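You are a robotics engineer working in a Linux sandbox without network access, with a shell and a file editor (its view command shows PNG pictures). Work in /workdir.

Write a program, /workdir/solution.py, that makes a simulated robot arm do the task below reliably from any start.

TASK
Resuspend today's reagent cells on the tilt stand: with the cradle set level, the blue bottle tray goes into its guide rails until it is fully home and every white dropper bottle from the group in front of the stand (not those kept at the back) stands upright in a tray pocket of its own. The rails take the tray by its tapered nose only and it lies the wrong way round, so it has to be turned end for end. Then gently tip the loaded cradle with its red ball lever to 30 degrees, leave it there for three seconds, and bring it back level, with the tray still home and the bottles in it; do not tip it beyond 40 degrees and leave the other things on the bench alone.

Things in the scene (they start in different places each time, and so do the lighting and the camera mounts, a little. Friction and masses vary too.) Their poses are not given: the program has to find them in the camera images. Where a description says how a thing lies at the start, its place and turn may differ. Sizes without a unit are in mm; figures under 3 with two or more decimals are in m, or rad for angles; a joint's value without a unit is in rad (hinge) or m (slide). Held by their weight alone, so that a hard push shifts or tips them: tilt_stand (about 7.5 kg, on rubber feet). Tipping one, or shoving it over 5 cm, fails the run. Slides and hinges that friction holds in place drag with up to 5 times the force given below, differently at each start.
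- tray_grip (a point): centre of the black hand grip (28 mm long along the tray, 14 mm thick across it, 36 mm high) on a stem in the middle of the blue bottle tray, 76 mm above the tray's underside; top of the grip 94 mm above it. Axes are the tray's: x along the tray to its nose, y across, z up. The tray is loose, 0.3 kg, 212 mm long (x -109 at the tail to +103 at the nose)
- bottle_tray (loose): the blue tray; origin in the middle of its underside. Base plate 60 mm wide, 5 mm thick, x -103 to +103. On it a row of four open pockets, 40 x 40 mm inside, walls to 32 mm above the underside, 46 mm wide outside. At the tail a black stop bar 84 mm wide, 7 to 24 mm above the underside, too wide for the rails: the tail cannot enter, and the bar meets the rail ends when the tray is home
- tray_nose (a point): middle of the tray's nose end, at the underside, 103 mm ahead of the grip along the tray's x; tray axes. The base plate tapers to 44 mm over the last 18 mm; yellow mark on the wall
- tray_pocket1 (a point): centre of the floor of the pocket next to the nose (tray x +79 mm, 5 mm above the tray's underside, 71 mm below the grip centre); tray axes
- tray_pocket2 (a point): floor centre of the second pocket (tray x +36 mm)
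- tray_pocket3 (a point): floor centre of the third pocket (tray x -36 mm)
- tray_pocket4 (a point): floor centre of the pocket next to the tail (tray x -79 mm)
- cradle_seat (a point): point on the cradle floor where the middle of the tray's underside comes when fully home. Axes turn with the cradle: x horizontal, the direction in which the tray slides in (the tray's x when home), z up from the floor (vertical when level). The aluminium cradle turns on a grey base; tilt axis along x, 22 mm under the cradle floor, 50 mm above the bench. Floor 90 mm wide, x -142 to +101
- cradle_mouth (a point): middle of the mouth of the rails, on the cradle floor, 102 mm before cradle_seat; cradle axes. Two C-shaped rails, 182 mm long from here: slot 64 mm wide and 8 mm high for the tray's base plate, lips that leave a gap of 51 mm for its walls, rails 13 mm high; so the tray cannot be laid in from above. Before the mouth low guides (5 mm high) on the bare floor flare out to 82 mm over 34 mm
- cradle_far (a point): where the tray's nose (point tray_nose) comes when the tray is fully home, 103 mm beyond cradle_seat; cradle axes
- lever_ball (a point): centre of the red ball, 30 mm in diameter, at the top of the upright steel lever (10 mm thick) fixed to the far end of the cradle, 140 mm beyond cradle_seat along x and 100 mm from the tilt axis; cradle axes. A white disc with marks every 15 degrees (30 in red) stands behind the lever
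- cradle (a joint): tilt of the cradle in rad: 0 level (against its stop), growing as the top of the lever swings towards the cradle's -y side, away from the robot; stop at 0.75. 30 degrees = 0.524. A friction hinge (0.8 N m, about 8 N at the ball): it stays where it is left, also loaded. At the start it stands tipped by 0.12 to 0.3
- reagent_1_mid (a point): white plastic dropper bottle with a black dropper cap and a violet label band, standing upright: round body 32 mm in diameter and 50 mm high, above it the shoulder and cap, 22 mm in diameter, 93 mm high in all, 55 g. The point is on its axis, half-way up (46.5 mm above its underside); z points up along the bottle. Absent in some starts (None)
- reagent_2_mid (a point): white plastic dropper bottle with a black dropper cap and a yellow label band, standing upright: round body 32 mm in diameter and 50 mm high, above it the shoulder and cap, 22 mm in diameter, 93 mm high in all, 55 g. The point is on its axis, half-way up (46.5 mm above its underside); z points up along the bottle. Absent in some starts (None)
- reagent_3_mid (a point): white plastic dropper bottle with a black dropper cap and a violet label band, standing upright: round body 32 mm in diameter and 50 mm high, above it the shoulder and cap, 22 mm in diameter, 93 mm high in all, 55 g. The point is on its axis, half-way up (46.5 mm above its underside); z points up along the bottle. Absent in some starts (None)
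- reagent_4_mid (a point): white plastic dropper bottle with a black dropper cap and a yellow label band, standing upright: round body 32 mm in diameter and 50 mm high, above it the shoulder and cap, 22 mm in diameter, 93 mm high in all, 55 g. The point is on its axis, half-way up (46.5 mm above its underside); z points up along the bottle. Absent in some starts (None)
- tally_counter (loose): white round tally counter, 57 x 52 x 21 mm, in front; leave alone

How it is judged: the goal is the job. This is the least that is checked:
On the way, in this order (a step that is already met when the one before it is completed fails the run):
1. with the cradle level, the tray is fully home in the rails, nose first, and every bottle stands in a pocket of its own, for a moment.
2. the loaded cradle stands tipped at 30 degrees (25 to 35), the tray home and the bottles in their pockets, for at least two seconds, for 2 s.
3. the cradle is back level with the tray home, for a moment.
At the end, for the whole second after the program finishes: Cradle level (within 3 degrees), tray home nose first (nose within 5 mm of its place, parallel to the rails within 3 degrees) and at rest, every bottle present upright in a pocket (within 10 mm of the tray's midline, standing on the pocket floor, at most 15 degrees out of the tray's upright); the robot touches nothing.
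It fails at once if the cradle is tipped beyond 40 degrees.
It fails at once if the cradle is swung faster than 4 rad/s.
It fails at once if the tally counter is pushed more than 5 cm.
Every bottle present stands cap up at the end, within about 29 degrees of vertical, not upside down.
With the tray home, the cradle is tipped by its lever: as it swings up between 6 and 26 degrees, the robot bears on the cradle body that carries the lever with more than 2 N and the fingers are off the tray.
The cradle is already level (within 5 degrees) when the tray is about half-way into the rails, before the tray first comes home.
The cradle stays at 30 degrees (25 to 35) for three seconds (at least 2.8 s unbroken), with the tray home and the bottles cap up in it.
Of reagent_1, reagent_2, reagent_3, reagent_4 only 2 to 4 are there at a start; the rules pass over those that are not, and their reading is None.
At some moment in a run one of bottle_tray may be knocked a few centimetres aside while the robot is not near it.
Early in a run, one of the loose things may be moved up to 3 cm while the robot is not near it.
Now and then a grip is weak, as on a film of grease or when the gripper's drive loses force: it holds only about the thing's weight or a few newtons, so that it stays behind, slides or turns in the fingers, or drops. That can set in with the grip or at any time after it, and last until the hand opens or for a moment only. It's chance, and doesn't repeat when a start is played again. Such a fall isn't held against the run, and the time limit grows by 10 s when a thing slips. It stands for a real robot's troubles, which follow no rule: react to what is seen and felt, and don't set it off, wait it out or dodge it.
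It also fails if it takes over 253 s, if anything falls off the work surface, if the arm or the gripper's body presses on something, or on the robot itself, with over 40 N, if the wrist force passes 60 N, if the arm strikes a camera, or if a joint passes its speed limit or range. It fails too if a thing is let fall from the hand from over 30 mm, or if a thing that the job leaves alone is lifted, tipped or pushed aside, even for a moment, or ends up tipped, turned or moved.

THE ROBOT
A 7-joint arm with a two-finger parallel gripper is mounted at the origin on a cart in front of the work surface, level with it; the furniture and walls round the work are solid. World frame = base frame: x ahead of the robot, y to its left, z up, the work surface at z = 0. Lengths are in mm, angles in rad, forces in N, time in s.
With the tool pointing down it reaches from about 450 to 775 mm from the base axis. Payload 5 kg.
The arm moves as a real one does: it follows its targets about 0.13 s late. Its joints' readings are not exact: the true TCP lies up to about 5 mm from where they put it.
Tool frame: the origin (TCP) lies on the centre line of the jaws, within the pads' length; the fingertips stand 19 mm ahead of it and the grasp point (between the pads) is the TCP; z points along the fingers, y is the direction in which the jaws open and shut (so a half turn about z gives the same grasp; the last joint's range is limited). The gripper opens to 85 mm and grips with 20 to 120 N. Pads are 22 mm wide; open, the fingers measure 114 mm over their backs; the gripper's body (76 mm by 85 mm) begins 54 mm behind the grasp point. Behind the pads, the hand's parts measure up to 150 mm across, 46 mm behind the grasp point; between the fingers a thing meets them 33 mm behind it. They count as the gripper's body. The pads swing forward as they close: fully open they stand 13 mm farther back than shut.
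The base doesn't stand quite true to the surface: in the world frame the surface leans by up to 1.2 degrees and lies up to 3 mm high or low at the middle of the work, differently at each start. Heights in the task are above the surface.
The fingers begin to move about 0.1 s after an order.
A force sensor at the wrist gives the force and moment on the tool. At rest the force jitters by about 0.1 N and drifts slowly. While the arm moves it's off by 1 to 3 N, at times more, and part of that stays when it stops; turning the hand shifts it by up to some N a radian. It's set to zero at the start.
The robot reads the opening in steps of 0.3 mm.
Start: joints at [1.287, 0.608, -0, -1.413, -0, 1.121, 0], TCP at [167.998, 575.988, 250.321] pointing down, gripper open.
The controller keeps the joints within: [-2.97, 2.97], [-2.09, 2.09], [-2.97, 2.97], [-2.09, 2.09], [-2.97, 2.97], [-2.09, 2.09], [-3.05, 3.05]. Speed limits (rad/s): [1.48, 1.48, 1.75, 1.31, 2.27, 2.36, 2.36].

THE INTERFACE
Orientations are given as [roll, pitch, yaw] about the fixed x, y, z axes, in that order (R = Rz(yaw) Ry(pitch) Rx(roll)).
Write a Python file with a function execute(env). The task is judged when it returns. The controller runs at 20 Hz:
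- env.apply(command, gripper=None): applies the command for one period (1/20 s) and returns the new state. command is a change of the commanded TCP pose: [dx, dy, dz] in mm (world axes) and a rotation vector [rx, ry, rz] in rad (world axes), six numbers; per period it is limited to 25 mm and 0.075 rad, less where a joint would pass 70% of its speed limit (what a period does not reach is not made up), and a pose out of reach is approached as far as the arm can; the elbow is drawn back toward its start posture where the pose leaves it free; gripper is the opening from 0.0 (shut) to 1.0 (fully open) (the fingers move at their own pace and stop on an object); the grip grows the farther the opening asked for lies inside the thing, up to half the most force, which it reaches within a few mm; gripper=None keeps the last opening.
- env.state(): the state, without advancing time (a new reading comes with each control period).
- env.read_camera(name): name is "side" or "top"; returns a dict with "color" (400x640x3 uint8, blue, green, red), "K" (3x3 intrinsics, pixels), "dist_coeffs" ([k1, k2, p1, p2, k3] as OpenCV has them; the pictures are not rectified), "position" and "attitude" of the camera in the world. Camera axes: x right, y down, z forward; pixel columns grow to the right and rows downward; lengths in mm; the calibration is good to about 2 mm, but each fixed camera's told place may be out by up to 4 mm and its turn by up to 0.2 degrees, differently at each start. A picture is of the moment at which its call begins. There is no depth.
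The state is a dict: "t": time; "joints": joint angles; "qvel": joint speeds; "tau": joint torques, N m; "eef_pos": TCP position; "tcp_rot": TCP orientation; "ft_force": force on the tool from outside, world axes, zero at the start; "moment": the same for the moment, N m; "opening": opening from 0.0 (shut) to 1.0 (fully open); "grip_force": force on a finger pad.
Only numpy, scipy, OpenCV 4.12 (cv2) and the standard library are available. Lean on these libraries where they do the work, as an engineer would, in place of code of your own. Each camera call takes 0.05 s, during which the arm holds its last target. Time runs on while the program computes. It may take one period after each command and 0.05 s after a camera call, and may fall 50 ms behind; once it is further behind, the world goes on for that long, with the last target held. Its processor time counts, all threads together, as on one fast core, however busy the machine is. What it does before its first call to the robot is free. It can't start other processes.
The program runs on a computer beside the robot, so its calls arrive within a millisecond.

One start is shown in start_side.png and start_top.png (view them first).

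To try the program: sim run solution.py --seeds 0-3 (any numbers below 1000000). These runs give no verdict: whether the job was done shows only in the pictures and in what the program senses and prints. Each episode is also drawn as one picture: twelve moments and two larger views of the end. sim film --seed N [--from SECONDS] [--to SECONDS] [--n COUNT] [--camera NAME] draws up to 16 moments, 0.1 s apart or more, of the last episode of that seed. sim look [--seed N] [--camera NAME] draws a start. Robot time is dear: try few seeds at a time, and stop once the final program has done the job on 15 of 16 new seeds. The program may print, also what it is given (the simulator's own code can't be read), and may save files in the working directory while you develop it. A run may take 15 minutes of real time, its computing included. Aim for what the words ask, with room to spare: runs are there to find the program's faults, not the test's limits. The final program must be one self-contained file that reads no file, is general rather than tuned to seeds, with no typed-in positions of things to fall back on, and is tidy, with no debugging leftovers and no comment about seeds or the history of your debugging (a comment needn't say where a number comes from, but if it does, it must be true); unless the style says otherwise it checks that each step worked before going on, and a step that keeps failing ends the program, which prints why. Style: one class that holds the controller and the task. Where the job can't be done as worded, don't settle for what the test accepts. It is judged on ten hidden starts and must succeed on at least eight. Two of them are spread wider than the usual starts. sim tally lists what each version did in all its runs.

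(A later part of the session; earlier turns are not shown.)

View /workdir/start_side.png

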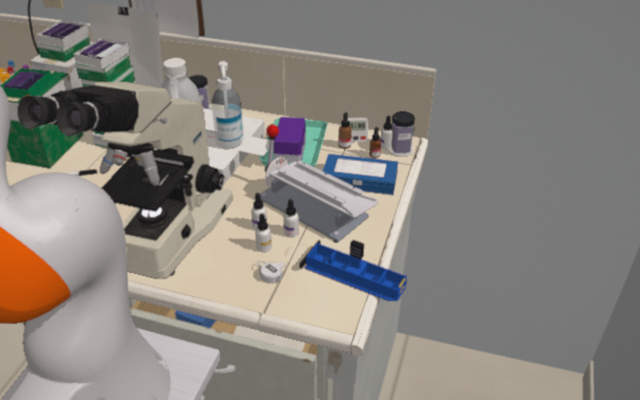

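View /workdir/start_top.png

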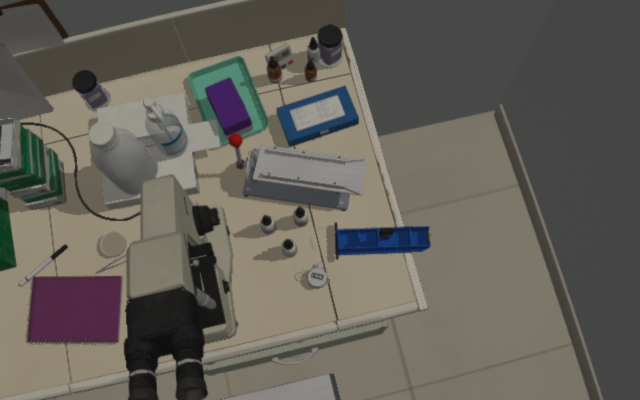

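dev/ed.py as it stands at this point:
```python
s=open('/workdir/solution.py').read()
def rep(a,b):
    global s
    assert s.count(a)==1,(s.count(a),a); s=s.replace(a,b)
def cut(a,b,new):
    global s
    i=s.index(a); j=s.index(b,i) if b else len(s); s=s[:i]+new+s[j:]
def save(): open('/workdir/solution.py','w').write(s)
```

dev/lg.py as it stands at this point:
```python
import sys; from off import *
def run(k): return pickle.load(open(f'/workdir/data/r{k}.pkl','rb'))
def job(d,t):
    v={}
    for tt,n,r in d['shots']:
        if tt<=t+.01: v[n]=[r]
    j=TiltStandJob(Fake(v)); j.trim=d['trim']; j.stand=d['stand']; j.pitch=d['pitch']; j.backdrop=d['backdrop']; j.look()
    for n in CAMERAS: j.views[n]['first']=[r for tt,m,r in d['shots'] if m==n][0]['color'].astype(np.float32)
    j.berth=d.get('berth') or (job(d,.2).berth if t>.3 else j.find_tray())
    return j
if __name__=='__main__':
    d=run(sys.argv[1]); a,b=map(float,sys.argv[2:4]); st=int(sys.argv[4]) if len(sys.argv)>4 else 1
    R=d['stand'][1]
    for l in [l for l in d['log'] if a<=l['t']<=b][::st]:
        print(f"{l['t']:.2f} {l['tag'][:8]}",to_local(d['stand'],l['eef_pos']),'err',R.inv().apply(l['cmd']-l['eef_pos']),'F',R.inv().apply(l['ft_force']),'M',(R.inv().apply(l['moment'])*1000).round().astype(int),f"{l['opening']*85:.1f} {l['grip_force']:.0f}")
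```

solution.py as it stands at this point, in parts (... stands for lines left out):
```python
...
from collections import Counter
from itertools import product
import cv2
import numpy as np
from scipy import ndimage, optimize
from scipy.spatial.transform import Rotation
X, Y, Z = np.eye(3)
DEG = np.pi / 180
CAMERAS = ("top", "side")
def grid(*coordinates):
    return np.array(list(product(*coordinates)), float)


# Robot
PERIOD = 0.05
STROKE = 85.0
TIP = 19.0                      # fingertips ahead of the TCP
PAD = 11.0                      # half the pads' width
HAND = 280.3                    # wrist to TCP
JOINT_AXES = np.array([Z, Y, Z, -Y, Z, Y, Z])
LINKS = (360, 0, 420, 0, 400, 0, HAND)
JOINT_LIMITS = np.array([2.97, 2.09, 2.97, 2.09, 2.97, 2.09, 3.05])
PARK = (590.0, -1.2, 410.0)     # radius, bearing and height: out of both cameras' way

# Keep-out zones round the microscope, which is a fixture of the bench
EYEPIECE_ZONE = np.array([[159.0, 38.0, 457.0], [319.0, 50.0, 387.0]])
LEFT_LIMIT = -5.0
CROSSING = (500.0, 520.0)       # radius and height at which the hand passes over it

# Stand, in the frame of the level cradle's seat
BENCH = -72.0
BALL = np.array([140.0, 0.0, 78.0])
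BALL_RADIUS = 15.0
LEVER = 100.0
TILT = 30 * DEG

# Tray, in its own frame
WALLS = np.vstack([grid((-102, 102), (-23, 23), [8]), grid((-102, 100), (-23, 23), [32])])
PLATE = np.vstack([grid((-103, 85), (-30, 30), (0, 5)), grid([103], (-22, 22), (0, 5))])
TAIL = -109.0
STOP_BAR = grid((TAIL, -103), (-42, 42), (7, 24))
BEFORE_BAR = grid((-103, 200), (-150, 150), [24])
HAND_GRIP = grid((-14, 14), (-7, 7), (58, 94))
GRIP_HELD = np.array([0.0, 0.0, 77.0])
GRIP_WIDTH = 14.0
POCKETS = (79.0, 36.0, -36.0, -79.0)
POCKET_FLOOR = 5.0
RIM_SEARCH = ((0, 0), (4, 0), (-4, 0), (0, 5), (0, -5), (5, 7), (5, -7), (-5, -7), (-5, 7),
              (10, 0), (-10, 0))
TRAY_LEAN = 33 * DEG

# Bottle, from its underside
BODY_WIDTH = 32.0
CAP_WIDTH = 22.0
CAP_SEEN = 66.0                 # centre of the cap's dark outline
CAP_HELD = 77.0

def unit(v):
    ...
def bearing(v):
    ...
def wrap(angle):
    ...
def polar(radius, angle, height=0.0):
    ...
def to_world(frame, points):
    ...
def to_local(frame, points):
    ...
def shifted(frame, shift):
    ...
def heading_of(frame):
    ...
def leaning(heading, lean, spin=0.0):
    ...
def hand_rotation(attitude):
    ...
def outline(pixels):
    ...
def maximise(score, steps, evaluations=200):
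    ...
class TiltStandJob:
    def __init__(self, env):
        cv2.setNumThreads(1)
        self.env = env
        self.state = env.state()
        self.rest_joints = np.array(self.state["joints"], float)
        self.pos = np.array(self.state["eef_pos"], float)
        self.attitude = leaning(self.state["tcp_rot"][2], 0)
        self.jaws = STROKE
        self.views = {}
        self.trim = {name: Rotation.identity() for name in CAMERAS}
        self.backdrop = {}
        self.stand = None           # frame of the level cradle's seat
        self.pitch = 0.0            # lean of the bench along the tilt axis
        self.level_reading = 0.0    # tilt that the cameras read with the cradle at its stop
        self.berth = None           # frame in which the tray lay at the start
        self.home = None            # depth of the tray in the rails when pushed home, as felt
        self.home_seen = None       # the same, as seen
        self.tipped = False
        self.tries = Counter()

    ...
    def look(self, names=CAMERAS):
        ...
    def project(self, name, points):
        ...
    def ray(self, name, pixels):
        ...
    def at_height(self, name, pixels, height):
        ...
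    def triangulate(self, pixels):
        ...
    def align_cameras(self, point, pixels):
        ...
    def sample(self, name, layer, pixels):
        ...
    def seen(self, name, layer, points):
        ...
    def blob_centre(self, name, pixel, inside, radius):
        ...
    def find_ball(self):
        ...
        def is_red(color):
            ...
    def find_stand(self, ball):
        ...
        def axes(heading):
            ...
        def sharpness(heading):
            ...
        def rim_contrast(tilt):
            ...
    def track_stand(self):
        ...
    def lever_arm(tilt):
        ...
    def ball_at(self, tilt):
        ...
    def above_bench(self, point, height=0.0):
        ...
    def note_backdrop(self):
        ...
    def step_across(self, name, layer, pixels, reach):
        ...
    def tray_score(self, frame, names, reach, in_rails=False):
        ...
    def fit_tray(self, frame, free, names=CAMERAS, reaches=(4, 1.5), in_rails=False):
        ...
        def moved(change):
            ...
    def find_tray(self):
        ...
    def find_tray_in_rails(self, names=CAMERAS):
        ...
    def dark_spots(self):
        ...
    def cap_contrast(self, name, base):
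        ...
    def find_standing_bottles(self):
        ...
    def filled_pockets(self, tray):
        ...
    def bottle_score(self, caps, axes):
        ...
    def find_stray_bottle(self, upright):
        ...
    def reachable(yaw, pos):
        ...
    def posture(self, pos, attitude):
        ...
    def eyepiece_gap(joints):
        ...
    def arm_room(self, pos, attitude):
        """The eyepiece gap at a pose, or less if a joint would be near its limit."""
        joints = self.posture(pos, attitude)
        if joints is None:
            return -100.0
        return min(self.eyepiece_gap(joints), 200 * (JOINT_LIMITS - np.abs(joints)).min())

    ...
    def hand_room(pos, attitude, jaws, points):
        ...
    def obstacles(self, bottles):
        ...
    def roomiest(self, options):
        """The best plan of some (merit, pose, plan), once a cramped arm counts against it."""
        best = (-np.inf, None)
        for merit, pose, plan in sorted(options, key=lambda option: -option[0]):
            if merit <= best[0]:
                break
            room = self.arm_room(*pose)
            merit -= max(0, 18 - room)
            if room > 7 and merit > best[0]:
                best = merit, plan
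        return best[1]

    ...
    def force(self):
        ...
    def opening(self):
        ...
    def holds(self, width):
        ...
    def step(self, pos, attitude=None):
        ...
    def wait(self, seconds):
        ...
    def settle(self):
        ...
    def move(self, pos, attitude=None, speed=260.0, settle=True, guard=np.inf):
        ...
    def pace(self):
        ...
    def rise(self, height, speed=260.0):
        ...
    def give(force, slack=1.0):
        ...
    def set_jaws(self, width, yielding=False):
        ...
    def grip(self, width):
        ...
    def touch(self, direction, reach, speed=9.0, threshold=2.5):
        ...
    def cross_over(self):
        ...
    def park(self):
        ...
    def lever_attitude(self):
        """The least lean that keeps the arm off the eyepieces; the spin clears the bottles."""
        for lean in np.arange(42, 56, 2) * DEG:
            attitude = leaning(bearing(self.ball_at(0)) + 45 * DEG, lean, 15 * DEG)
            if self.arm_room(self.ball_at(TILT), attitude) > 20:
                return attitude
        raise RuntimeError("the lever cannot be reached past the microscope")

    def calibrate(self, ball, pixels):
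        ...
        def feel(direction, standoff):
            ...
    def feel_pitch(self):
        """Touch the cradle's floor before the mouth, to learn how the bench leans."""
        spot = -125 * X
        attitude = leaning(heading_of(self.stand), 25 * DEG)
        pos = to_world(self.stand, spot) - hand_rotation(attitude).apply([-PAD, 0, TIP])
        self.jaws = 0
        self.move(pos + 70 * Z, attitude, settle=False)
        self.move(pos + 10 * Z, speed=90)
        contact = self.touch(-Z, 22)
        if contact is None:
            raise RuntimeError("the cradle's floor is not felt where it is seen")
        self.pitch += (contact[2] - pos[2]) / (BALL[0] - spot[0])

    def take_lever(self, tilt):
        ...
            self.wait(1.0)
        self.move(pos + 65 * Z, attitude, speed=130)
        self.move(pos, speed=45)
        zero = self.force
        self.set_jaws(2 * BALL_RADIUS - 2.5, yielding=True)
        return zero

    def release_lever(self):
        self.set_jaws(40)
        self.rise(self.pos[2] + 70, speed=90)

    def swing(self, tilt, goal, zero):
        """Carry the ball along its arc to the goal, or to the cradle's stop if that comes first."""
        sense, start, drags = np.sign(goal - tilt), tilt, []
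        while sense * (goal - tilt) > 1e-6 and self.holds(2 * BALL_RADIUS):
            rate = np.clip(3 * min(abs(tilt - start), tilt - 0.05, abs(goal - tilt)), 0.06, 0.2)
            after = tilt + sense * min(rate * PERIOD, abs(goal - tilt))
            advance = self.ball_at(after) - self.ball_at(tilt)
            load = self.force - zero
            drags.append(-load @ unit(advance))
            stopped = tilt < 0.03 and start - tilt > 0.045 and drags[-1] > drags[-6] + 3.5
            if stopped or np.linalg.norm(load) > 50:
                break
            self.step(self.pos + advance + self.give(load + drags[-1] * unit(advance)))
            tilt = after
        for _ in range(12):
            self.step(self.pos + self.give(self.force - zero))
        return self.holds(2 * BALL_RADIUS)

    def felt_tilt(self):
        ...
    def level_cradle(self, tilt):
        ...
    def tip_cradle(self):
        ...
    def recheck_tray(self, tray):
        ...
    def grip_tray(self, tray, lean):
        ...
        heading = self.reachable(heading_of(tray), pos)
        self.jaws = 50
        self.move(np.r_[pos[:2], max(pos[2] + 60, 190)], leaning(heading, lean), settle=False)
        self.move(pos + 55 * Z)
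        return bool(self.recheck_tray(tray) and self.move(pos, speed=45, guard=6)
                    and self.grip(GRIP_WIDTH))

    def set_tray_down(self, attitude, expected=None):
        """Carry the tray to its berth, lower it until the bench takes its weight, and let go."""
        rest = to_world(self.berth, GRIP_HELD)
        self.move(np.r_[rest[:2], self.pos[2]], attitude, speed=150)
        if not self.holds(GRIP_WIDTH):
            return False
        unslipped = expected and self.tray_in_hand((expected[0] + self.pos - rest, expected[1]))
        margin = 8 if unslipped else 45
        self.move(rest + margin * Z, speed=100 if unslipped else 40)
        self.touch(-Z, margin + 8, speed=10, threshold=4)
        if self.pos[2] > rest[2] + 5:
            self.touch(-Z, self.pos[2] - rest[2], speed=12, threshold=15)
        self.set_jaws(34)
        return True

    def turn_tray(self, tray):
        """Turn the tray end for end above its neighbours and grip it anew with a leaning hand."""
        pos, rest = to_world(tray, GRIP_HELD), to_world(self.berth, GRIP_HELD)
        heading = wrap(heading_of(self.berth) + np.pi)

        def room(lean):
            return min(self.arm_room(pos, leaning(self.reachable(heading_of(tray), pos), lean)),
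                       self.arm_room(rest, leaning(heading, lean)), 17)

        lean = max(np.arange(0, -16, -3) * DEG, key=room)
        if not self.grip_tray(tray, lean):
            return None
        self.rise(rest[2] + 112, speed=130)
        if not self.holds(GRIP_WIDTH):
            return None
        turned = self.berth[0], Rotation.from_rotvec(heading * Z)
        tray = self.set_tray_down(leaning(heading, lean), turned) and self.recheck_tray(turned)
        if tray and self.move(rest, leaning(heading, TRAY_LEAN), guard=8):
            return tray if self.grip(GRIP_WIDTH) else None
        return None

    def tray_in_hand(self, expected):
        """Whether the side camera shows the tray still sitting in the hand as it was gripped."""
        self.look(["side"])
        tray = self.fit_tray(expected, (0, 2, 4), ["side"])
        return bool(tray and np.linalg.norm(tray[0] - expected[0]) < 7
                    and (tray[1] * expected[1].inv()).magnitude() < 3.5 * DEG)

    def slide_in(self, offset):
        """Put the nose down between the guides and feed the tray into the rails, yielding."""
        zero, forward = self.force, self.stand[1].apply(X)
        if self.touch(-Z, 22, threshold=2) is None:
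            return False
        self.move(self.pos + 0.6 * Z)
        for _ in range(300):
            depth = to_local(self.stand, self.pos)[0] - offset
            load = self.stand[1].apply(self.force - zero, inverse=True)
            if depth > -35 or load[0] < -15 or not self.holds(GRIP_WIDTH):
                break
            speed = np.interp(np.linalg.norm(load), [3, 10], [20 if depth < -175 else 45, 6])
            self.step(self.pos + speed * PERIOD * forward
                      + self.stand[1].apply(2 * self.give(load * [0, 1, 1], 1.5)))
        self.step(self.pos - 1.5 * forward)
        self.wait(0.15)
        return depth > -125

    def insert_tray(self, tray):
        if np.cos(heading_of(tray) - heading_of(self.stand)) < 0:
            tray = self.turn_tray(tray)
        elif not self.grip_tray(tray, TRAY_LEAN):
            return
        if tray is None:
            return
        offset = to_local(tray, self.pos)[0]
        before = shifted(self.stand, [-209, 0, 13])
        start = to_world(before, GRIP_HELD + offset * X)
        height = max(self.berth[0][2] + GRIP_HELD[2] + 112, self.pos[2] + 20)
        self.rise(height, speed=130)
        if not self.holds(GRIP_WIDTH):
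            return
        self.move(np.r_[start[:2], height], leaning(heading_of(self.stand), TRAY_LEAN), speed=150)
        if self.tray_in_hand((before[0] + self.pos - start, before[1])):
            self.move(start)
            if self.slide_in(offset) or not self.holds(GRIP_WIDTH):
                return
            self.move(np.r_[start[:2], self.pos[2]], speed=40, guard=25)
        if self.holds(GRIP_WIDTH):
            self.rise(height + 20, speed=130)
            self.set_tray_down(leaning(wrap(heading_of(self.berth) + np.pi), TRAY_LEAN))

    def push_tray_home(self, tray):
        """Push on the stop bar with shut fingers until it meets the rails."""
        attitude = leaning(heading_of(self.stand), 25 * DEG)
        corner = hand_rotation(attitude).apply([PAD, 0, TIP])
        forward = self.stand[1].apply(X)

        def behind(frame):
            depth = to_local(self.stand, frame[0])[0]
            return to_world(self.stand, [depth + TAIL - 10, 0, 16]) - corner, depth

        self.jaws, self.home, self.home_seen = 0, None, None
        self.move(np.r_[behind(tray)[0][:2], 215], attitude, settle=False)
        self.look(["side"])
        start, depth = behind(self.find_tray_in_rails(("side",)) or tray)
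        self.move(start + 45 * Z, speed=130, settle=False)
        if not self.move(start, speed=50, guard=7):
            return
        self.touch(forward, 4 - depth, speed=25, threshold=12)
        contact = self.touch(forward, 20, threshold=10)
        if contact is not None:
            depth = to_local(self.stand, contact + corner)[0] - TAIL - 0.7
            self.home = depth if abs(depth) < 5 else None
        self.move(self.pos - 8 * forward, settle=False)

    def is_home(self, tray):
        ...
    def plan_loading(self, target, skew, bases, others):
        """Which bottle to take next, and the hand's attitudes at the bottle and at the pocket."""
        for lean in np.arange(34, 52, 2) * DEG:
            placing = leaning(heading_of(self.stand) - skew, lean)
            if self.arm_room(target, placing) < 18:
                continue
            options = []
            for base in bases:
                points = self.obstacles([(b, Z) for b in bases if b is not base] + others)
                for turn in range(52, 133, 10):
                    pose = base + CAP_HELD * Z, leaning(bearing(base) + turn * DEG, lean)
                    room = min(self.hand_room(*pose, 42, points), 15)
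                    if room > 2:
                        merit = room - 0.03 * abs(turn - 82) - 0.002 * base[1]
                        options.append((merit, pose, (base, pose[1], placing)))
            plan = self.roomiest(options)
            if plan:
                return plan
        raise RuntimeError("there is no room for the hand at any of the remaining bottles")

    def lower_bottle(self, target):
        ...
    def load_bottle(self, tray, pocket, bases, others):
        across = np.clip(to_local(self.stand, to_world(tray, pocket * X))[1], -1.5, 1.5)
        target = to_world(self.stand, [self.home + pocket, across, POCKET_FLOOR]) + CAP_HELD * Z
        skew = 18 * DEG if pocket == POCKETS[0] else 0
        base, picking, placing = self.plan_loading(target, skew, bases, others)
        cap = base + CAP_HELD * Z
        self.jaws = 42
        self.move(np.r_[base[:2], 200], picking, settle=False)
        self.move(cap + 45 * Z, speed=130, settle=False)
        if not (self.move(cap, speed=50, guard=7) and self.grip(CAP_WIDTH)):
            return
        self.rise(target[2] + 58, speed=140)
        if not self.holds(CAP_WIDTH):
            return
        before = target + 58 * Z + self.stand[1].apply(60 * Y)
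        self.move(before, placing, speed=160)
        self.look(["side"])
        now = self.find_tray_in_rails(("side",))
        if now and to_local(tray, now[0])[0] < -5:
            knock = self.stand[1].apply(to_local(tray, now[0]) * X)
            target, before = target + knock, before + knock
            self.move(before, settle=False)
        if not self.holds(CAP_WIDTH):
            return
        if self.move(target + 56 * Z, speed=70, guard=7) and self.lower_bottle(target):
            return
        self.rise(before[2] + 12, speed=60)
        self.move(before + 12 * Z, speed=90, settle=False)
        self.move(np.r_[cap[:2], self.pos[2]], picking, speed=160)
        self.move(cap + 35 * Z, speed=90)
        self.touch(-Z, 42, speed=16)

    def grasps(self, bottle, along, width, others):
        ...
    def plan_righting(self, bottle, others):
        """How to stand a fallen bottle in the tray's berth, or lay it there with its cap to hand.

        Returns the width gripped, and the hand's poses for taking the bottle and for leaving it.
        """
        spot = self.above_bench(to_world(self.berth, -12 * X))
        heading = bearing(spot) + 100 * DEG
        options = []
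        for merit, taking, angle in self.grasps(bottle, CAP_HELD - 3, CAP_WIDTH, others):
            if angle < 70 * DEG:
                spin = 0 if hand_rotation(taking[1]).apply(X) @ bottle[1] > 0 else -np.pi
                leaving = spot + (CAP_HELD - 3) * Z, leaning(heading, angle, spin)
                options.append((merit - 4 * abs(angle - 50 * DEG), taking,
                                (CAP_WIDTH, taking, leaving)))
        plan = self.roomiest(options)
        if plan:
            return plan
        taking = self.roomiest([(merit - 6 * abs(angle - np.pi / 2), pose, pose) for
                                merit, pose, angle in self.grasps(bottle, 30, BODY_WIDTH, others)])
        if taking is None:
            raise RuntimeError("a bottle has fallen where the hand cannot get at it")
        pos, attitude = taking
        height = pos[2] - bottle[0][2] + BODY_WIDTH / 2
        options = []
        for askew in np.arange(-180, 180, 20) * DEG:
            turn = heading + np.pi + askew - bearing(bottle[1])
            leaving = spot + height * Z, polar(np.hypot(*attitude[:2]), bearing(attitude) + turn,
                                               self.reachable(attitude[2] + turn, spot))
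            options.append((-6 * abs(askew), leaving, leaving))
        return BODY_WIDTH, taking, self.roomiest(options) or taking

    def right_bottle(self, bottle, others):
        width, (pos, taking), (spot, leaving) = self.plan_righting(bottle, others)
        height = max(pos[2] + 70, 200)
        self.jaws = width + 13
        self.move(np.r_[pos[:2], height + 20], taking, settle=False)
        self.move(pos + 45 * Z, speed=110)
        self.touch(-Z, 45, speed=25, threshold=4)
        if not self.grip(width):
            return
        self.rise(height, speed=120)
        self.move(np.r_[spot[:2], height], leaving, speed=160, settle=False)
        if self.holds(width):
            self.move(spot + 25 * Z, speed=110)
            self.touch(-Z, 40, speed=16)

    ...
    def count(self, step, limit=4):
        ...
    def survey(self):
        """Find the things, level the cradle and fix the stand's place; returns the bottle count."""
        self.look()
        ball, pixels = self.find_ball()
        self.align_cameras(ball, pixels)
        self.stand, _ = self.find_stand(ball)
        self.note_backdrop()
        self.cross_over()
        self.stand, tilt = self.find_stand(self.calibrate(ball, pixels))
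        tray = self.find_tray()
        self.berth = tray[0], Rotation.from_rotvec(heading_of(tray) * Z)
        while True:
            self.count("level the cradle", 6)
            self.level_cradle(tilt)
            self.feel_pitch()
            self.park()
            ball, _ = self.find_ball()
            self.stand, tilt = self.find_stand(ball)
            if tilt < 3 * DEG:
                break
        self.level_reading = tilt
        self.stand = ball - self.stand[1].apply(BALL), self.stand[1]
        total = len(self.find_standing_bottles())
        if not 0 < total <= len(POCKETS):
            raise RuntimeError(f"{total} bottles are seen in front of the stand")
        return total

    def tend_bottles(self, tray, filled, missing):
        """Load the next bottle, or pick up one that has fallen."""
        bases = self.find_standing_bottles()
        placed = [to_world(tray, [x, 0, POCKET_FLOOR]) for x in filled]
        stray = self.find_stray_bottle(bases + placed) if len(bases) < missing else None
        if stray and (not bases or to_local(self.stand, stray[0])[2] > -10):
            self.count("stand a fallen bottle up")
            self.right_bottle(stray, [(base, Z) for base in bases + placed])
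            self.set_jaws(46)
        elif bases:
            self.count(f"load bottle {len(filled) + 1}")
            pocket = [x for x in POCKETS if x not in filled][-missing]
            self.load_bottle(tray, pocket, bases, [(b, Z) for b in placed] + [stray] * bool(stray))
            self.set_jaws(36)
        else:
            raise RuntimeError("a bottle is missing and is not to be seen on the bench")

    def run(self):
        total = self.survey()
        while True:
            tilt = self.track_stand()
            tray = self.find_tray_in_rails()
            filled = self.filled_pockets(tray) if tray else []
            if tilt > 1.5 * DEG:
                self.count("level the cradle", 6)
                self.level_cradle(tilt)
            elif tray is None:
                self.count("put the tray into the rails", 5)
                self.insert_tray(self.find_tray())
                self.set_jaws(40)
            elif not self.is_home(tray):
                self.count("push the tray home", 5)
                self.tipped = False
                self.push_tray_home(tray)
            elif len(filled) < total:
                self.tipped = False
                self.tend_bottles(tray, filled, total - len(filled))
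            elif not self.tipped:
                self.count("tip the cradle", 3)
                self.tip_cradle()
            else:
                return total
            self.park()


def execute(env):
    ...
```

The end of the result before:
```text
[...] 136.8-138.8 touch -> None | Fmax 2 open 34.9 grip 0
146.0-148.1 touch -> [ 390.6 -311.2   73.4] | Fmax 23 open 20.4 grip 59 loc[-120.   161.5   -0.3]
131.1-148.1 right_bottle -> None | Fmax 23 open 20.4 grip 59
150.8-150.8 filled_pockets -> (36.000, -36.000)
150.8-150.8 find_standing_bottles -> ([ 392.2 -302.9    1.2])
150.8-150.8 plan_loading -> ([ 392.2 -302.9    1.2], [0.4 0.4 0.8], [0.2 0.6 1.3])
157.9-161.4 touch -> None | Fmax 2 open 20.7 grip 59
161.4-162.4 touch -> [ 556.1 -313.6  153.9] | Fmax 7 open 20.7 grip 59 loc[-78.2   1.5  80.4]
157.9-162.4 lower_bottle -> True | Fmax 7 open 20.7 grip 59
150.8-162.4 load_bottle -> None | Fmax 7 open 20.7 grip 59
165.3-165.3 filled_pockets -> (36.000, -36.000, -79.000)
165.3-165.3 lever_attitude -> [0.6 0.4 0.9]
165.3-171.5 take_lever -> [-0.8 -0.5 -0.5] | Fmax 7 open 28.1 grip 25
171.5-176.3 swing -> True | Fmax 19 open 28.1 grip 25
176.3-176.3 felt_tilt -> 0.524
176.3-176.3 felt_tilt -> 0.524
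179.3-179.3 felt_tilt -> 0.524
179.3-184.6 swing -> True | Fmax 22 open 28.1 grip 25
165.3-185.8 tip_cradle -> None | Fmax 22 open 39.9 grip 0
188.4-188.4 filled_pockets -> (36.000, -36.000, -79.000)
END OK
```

```bash
cd /workdir/dev; python3 - <<'E'
from ed import *
rep('''        self.move(pos + 45 * Z, speed=110)
        self.touch(-Z, 45, speed=25, threshold=4)
''','''        self.move(pos + 36 * Z, speed=110)
        self.touch(-Z, 36, speed=10, threshold=3.5)
''')
rep('''            self.move(spot + 25 * Z, speed=110)
            self.touch(-Z, 40, speed=16)
''','''            self.move(spot + 25 * Z, speed=110)
            self.touch(-Z, 35, speed=8)
''')
rep("self.touch(-Z, 42, speed=16)","self.touch(-Z, 42, speed=12)")
rep('''        """The eyepiece gap at a pose, or less if a joint would be near its limit."""''','''        """The eyepiece gap at a pose, or less near a joint's limit or full stretch."""''')
rep('''        return min(self.eyepiece_gap(joints), 200 * (JOINT_LIMITS - np.abs(joints)).min())
''','''        margin = min((JOINT_LIMITS - np.abs(joints)).min(), -joints[3] - 0.4)
        return min(self.eyepiece_gap(joints), 200 * margin)

    def best_lean(self, degrees, *places):
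        """The first lean with ample room for the arm at every (place, heading), or the roomiest."""
        best = (-np.inf, None)
        for lean in np.array(degrees) * DEG:
            room = min(self.arm_room(pos, leaning(heading, lean)) for pos, heading in places)
            best = max(best, (room, lean))
            if room > AMPLE_ROOM:
                break
        if best[0] < LEAST_ROOM:
            raise RuntimeError(f"the arm has no room to work at {places[0][0].round()}")
        return best[1]
''')
rep("CROSSING = (500.0, 520.0) ","AMPLE_ROOM = 18.0\nLEAST_ROOM = 6.0\nCROSSING = (500.0, 520.0) ")
rep("max(0, 18 - room)","max(0, AMPLE_ROOM - room)"); rep("if room > 7 and","if room > LEAST_ROOM and"); rep("self.arm_room(target, placing) < 18","self.arm_room(target, placing) < AMPLE_ROOM")
rep("self.ball_at(TILT), attitude) > 20","self.ball_at(TILT), attitude) > AMPLE_ROOM + 2")
rep("TRAY_LEAN = 33 * DEG\n","FEED = (-209.0, -40.0)          # depths in the cradle between which the hand feeds the tray in\nLIFT = 112.0                    # clears the bottles and the rails\n")
cut("    def turn_tray","    def tray_in_hand",'''    def turn_tray(self, tray, feeding_lean):
        """Turn the tray end for end above its neighbours and grip it anew with a leaning hand."""
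        pos, rest = to_world(tray, GRIP_HELD), to_world(self.berth, GRIP_HELD)
        heading = heading_of(self.berth)
        lean = self.best_lean(range(0, -19, -3), (pos, self.reachable(heading_of(tray), pos)),
                              (rest, heading))
        if not self.grip_tray(tray, lean):
            return None
        self.rise(rest[2] + LIFT, speed=130)
        tray = self.set_tray_down(lean) and self.recheck_tray(self.berth)
        if tray and self.move(rest, leaning(heading, feeding_lean), guard=8):
            return tray if self.grip(GRIP_WIDTH) else None
        return None

''')
cut("    def set_tray_down","        margin = 8 if",'''    def set_tray_down(self, lean):
        """Carry the tray to its berth, lower it until the bench takes its weight, and let go."""
        rest = to_world(self.berth, GRIP_HELD)
        if self.holds(GRIP_WIDTH):
            self.move(np.r_[rest[:2], self.pos[2]], leaning(heading_of(self.berth), lean),
                      speed=150)
        if not self.holds(GRIP_WIDTH):
            return False
        unslipped = self.tray_in_hand((self.pos - GRIP_HELD, self.berth[1]))
''')
rep("self.berth = tray[0], Rotation.from_rotvec(heading_of(tray) * Z)","self.berth = tray[0], Rotation.from_rotvec(heading_of(tray) % np.pi * Z)")
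rep("# frame in which the tray lay at the start","# the tray's first place on the bench, turned the right way")
rep("to_world(self.berth, -12 * X)","to_world(self.berth, 12 * X)")
rep("if depth > -35 or","if depth > FEED[1] or")
rep("[20 if depth","[25 if depth")
cut("    def insert_tray","    def push_tray_home",'''    def insert_tray(self, tray):
        """Take the tray, turned if need be, most of the way into the rails; else put it back."""
        heading = heading_of(self.stand)
        lean = self.best_lean((30, 26, 34, 22, 38, 18, 14),
                              *((to_world(self.stand, GRIP_HELD + x * X), heading) for x in FEED))
        if abs(wrap(heading_of(tray) - heading_of(self.berth))) > 25 * DEG:
            tray = self.turn_tray(tray, lean)
        elif not self.grip_tray(tray, lean):
            return
        if tray is None:
            return
        offset = to_local(tray, self.pos)[0]
        before = shifted(self.stand, [FEED[0], 0, 10])
        start = to_world(before, GRIP_HELD + offset * X)
        height = max(self.berth[0][2] + GRIP_HELD[2] + LIFT, self.pos[2] + 20)
        self.rise(height, speed=130)
        if not self.holds(GRIP_WIDTH):
            return
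        self.move(np.r_[start[:2], height], leaning(heading, lean), speed=150)
        if self.tray_in_hand((before[0] + self.pos - start, before[1])):
            self.move(start)
            if self.slide_in(offset) or not self.holds(GRIP_WIDTH):
                return
            self.move(np.r_[start[:2], self.pos[2]], speed=30, guard=25)
        if self.holds(GRIP_WIDTH):
            self.rise(height + 20, speed=130)
            self.set_tray_down(lean)

''')
cut("        attitude = leaning(heading_of(self.stand), 25 * DEG)\n        corner","        self.move(start + 45 * Z",'''        heading, forward = heading_of(self.stand), self.stand[1].apply(X)
        lean = self.best_lean((25, 21, 28, 17, 13), *(
            (to_world(frame, [TAIL - 28, 0, 29]), heading) for frame in (tray, self.stand)))
        attitude = leaning(heading, lean)
        corner = hand_rotation(attitude).apply([PAD, 0, TIP])

        def behind(frame):
            depth = to_local(self.stand, frame[0])[0]
            return to_world(self.stand, [depth + TAIL - 10, 0, 16]) - corner, depth

        self.jaws, self.home, self.home_seen = 0, None, None
        self.move(np.r_[behind(tray)[0][:2], 215], attitude, settle=False)
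        self.look(["side"])
        start, depth = behind(self.find_tray_in_rails(("side",)) or tray)
''')
rep("while sense * (goal - tilt) > 1e-6 and self.holds(2 * BALL_RADIUS):","while sense * (goal - tilt) > 1e-6 and self.holds_ball():")
rep('''        return self.holds(2 * BALL_RADIUS)
''','''        return self.holds_ball()
''')
rep('''    def release_lever''','''    def holds_ball(self):
        return self.holds(2 * BALL_RADIUS) and self.state["grip_force"] > 0.5

    def release_lever''')
rep('''                break
            self.step(self.pos + advance''','''                break
            if drags[-1] > 24:
                self.jaws = 2 * BALL_RADIUS - 5
            self.step(self.pos + advance''')
rep('''    def tend_bottles(self, tray, filled, missing):
        """Load the next bottle, or pick up one that has fallen."""
        bases = self.find_standing_bottles()
''','''    def tend_bottles(self, tray, bases, filled, missing):
        """Load the next bottle, or pick up one that has fallen."""
''')
rep('''            if tilt > 1.5 * DEG:''','''            bases = self.find_standing_bottles()
            if tray:
                total = min(max(total, len(filled) + len(bases)), len(POCKETS))
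            if tilt > 1.5 * DEG:''')
rep("self.tend_bottles(tray, filled,","self.tend_bottles(tray, bases, filled,")
save()
E
cat > sweep.py <<'E'
from lg import *
j=job(run(93859),71)
def T(f):
    try: return f()
    except RuntimeError as e: return None
for x,y,h in product((540,590,650),(-160,-220,-285),(56,72,88)):
    j.stand=(np.array([x,y,72.]),Rotation.from_rotvec(h*DEG*Z)); H=h*DEG
    a=T(j.lever_attitude); o=[f'lever {np.hypot(*a[:2])/DEG:.0f} {j.arm_room(j.ball_at(0),a):.0f}' if a is not None else 'LEVER--']
    P=[(to_world(j.stand,GRIP_HELD+d*X),H) for d in FEED]; l=T(lambda:j.best_lean((30,26,34,22,38,18,14),*P)); o.append(f'feed {l/DEG:.0f} {[round(j.arm_room(p,leaning(H,l))) for p,_ in P]}' if l else 'FEED--')
    P=[(to_world(j.stand,[d+TAIL-28,0,29]),H) for d in (-75,0)]; l=T(lambda:j.best_lean((25,21,28,17,13),*P)); o.append(f'push {l/DEG:.0f} {[round(j.arm_room(p,leaning(H,l))) for p,_ in P]}' if l else 'PUSH--')
    o.append(f'floor {j.arm_room(to_world(j.stand,[-123,0,22]),leaning(H,25*DEG)):.0f}')
    for p in POCKETS:
        o.append(str(next((l for l in range(34,52,2) if j.arm_room(to_world(j.stand,[p,0,82]),leaning(H-18*DEG*(p==79),l*DEG))>=18),'--')))
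    print(x,y,h,*o,sep=' | ')
j.stand=(np.array([610,-220,72.]),Rotation.from_rotvec(72*DEG*Z))
for x in (340,370,400,450,520):
    print(x,[ (lambda r:r and round(j.arm_room(r[0]+77*Z,r[1])))(T(lambda:j.plan_loading(to_world(j.stand,82*Z),0,[np.array([x,y,0.])],[]))) for y in (-30,-45,-80,-150,-230)])
for x,y in product((330,390,450),(-260,-300,-350)):
    print(x,y,[(round(j.arm_room(np.array([x,y,77.]),leaning(h*DEG-np.pi,0))),round(j.arm_room(np.array([x,y,77.]),leaning(h*DEG,30*DEG)))) for h in (40,65,100)])
E
python3 sweep.py
```

```text
540 | -160 | 56 | lever 42 32 | feed 30 [41, 29] | push 25 [40, 35] | floor 34 | 34 | 34 | 34 | 34
540 | -160 | 72 | lever 42 34 | feed 30 [39, 26] | push 25 [38, 32] | floor 31 | 34 | 34 | 34 | 34
540 | -160 | 88 | lever 42 12 | feed 30 [37, 22] | push 25 [36, 29] | floor 28 | 34 | 34 | 34 | 34
540 | -220 | 56 | lever 42 36 | feed 30 [44, 32] | push 25 [43, 38] | floor 37 | 34 | 34 | 34 | 34
540 | -220 | 72 | lever 42 37 | feed 30 [43, 30] | push 25 [42, 36] | floor 35 | 34 | 34 | 34 | 34
540 | -220 | 88 | lever 42 15 | feed 30 [43, 27] | push 25 [42, 34] | floor 33 | 34 | 34 | 34 | 34
540 | -285 | 56 | lever 42 39 | feed 30 [47, 36] | push 25 [46, 42] | floor 41 | 34 | 34 | 34 | 34
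540 | -285 | 72 | lever 42 43 | feed 30 [47, 35] | push 25 [47, 41] | floor 40 | 34 | 34 | 34 | 34
540 | -285 | 88 | lever 42 23 | feed 18 [33, 24] | push 17 [38, 35] | floor 40 | 34 | 34 | 34 | 34
590 | -160 | 56 | lever 42 25 | feed 30 [39, 26] | push 25 [38, 32] | floor 31 | 34 | 34 | 34 | 34
590 | -160 | 72 | lever 42 29 | feed 30 [37, 23] | push 25 [36, 30] | floor 29 | 34 | 34 | 34 | 34
590 | -160 | 88 | lever 42 34 | feed 30 [37, 20] | push 25 [36, 28] | floor 26 | 36 | 38 | 34 | 34
590 | -220 | 56 | lever 42 29 | feed 30 [42, 30] | push 25 [41, 36] | floor 35 | 34 | 34 | 34 | 34
590 | -220 | 72 | lever 42 33 | feed 30 [42, 28] | push 25 [41, 35] | floor 34 | 34 | 34 | 34 | 34
590 | -220 | 88 | lever 42 38 | feed 22 [30, 19] | push 21 [35, 31] | floor 33 | 34 | 34 | 34 | 34
590 | -285 | 56 | lever 42 33 | feed 30 [46, 34] | push 25 [45, 40] | floor 39 | 34 | 34 | 34 | 34
590 | -285 | 72 | lever 42 37 | feed 30 [39, 33] | push 25 [47, 40] | floor 40 | 34 | 34 | 34 | 34
590 | -285 | 88 | lever 42 41 | FEED-- | PUSH-- | floor 38 | 34 | 34 | 34 | 34
650 | -160 | 56 | lever 48 26 | feed 30 [36, 22] | push 25 [35, 28] | floor 27 | 38 | 36 | 34 | 34
650 | -160 | 72 | lever 46 26 | feed 30 [36, 20] | push 25 [35, 28] | floor 26 | 40 | 38 | 34 | 34
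650 | -160 | 88 | lever 44 28 | feed 22 [15, 10] | push 21 [20, 25] | floor 27 | 42 | 42 | 34 | 34
650 | -220 | 56 | lever 44 24 | feed 30 [40, 26] | push 25 [39, 33] | floor 32 | 36 | 34 | 34 | 34
650 | -220 | 72 | lever 42 25 | feed 30 [42, 26] | push 25 [41, 34] | floor 33 | 36 | 34 | 34 | 34
650 | -220 | 88 | lever 42 30 | FEED-- | PUSH-- | floor 28 | 36 | 34 | 34 | 34
650 | -285 | 56 | lever 42 26 | feed 30 [45, 32] | push 25 [44, 38] | floor 38 | 34 | 34 | 34 | 34
650 | -285 | 72 | lever 42 29 | feed 14 [30, 19] | push 17 [20, 35] | floor 40 | 34 | 34 | 34 | 34
650 | -285 | 88 | lever 42 34 | FEED-- | PUSH-- | floor -100 | 34 | 34 | -- | --
340 [None, 15, 21, 26, 20]
370 [13, 18, 23, 28, 19]
400 [15, 20, 19, 29, 33]
450 [18, 21, 29, 36, 41]
520 [12, 19, 23, 30, None]
330 -260 [(5, 3), (5, 36), (5, 35)]
330 -300 [(20, 22), (20, 45), (20, 38)]
330 -350 [(28, 49), (28, 47), (28, 41)]
390 -260 [(17, 23), (17, 41), (17, 33)]
390 -300 [(20, 42), (20, 42), (20, 35)]
390 -350 [(24, 47), (24, 45), (24, 39)]
450 -260 [(11, 42), (11, 38), (11, 30)]
450 -300 [(15, 43), (15, 40), (15, 33)]
450 -350 [(19, 45), (19, 43), (19, 38)]
```

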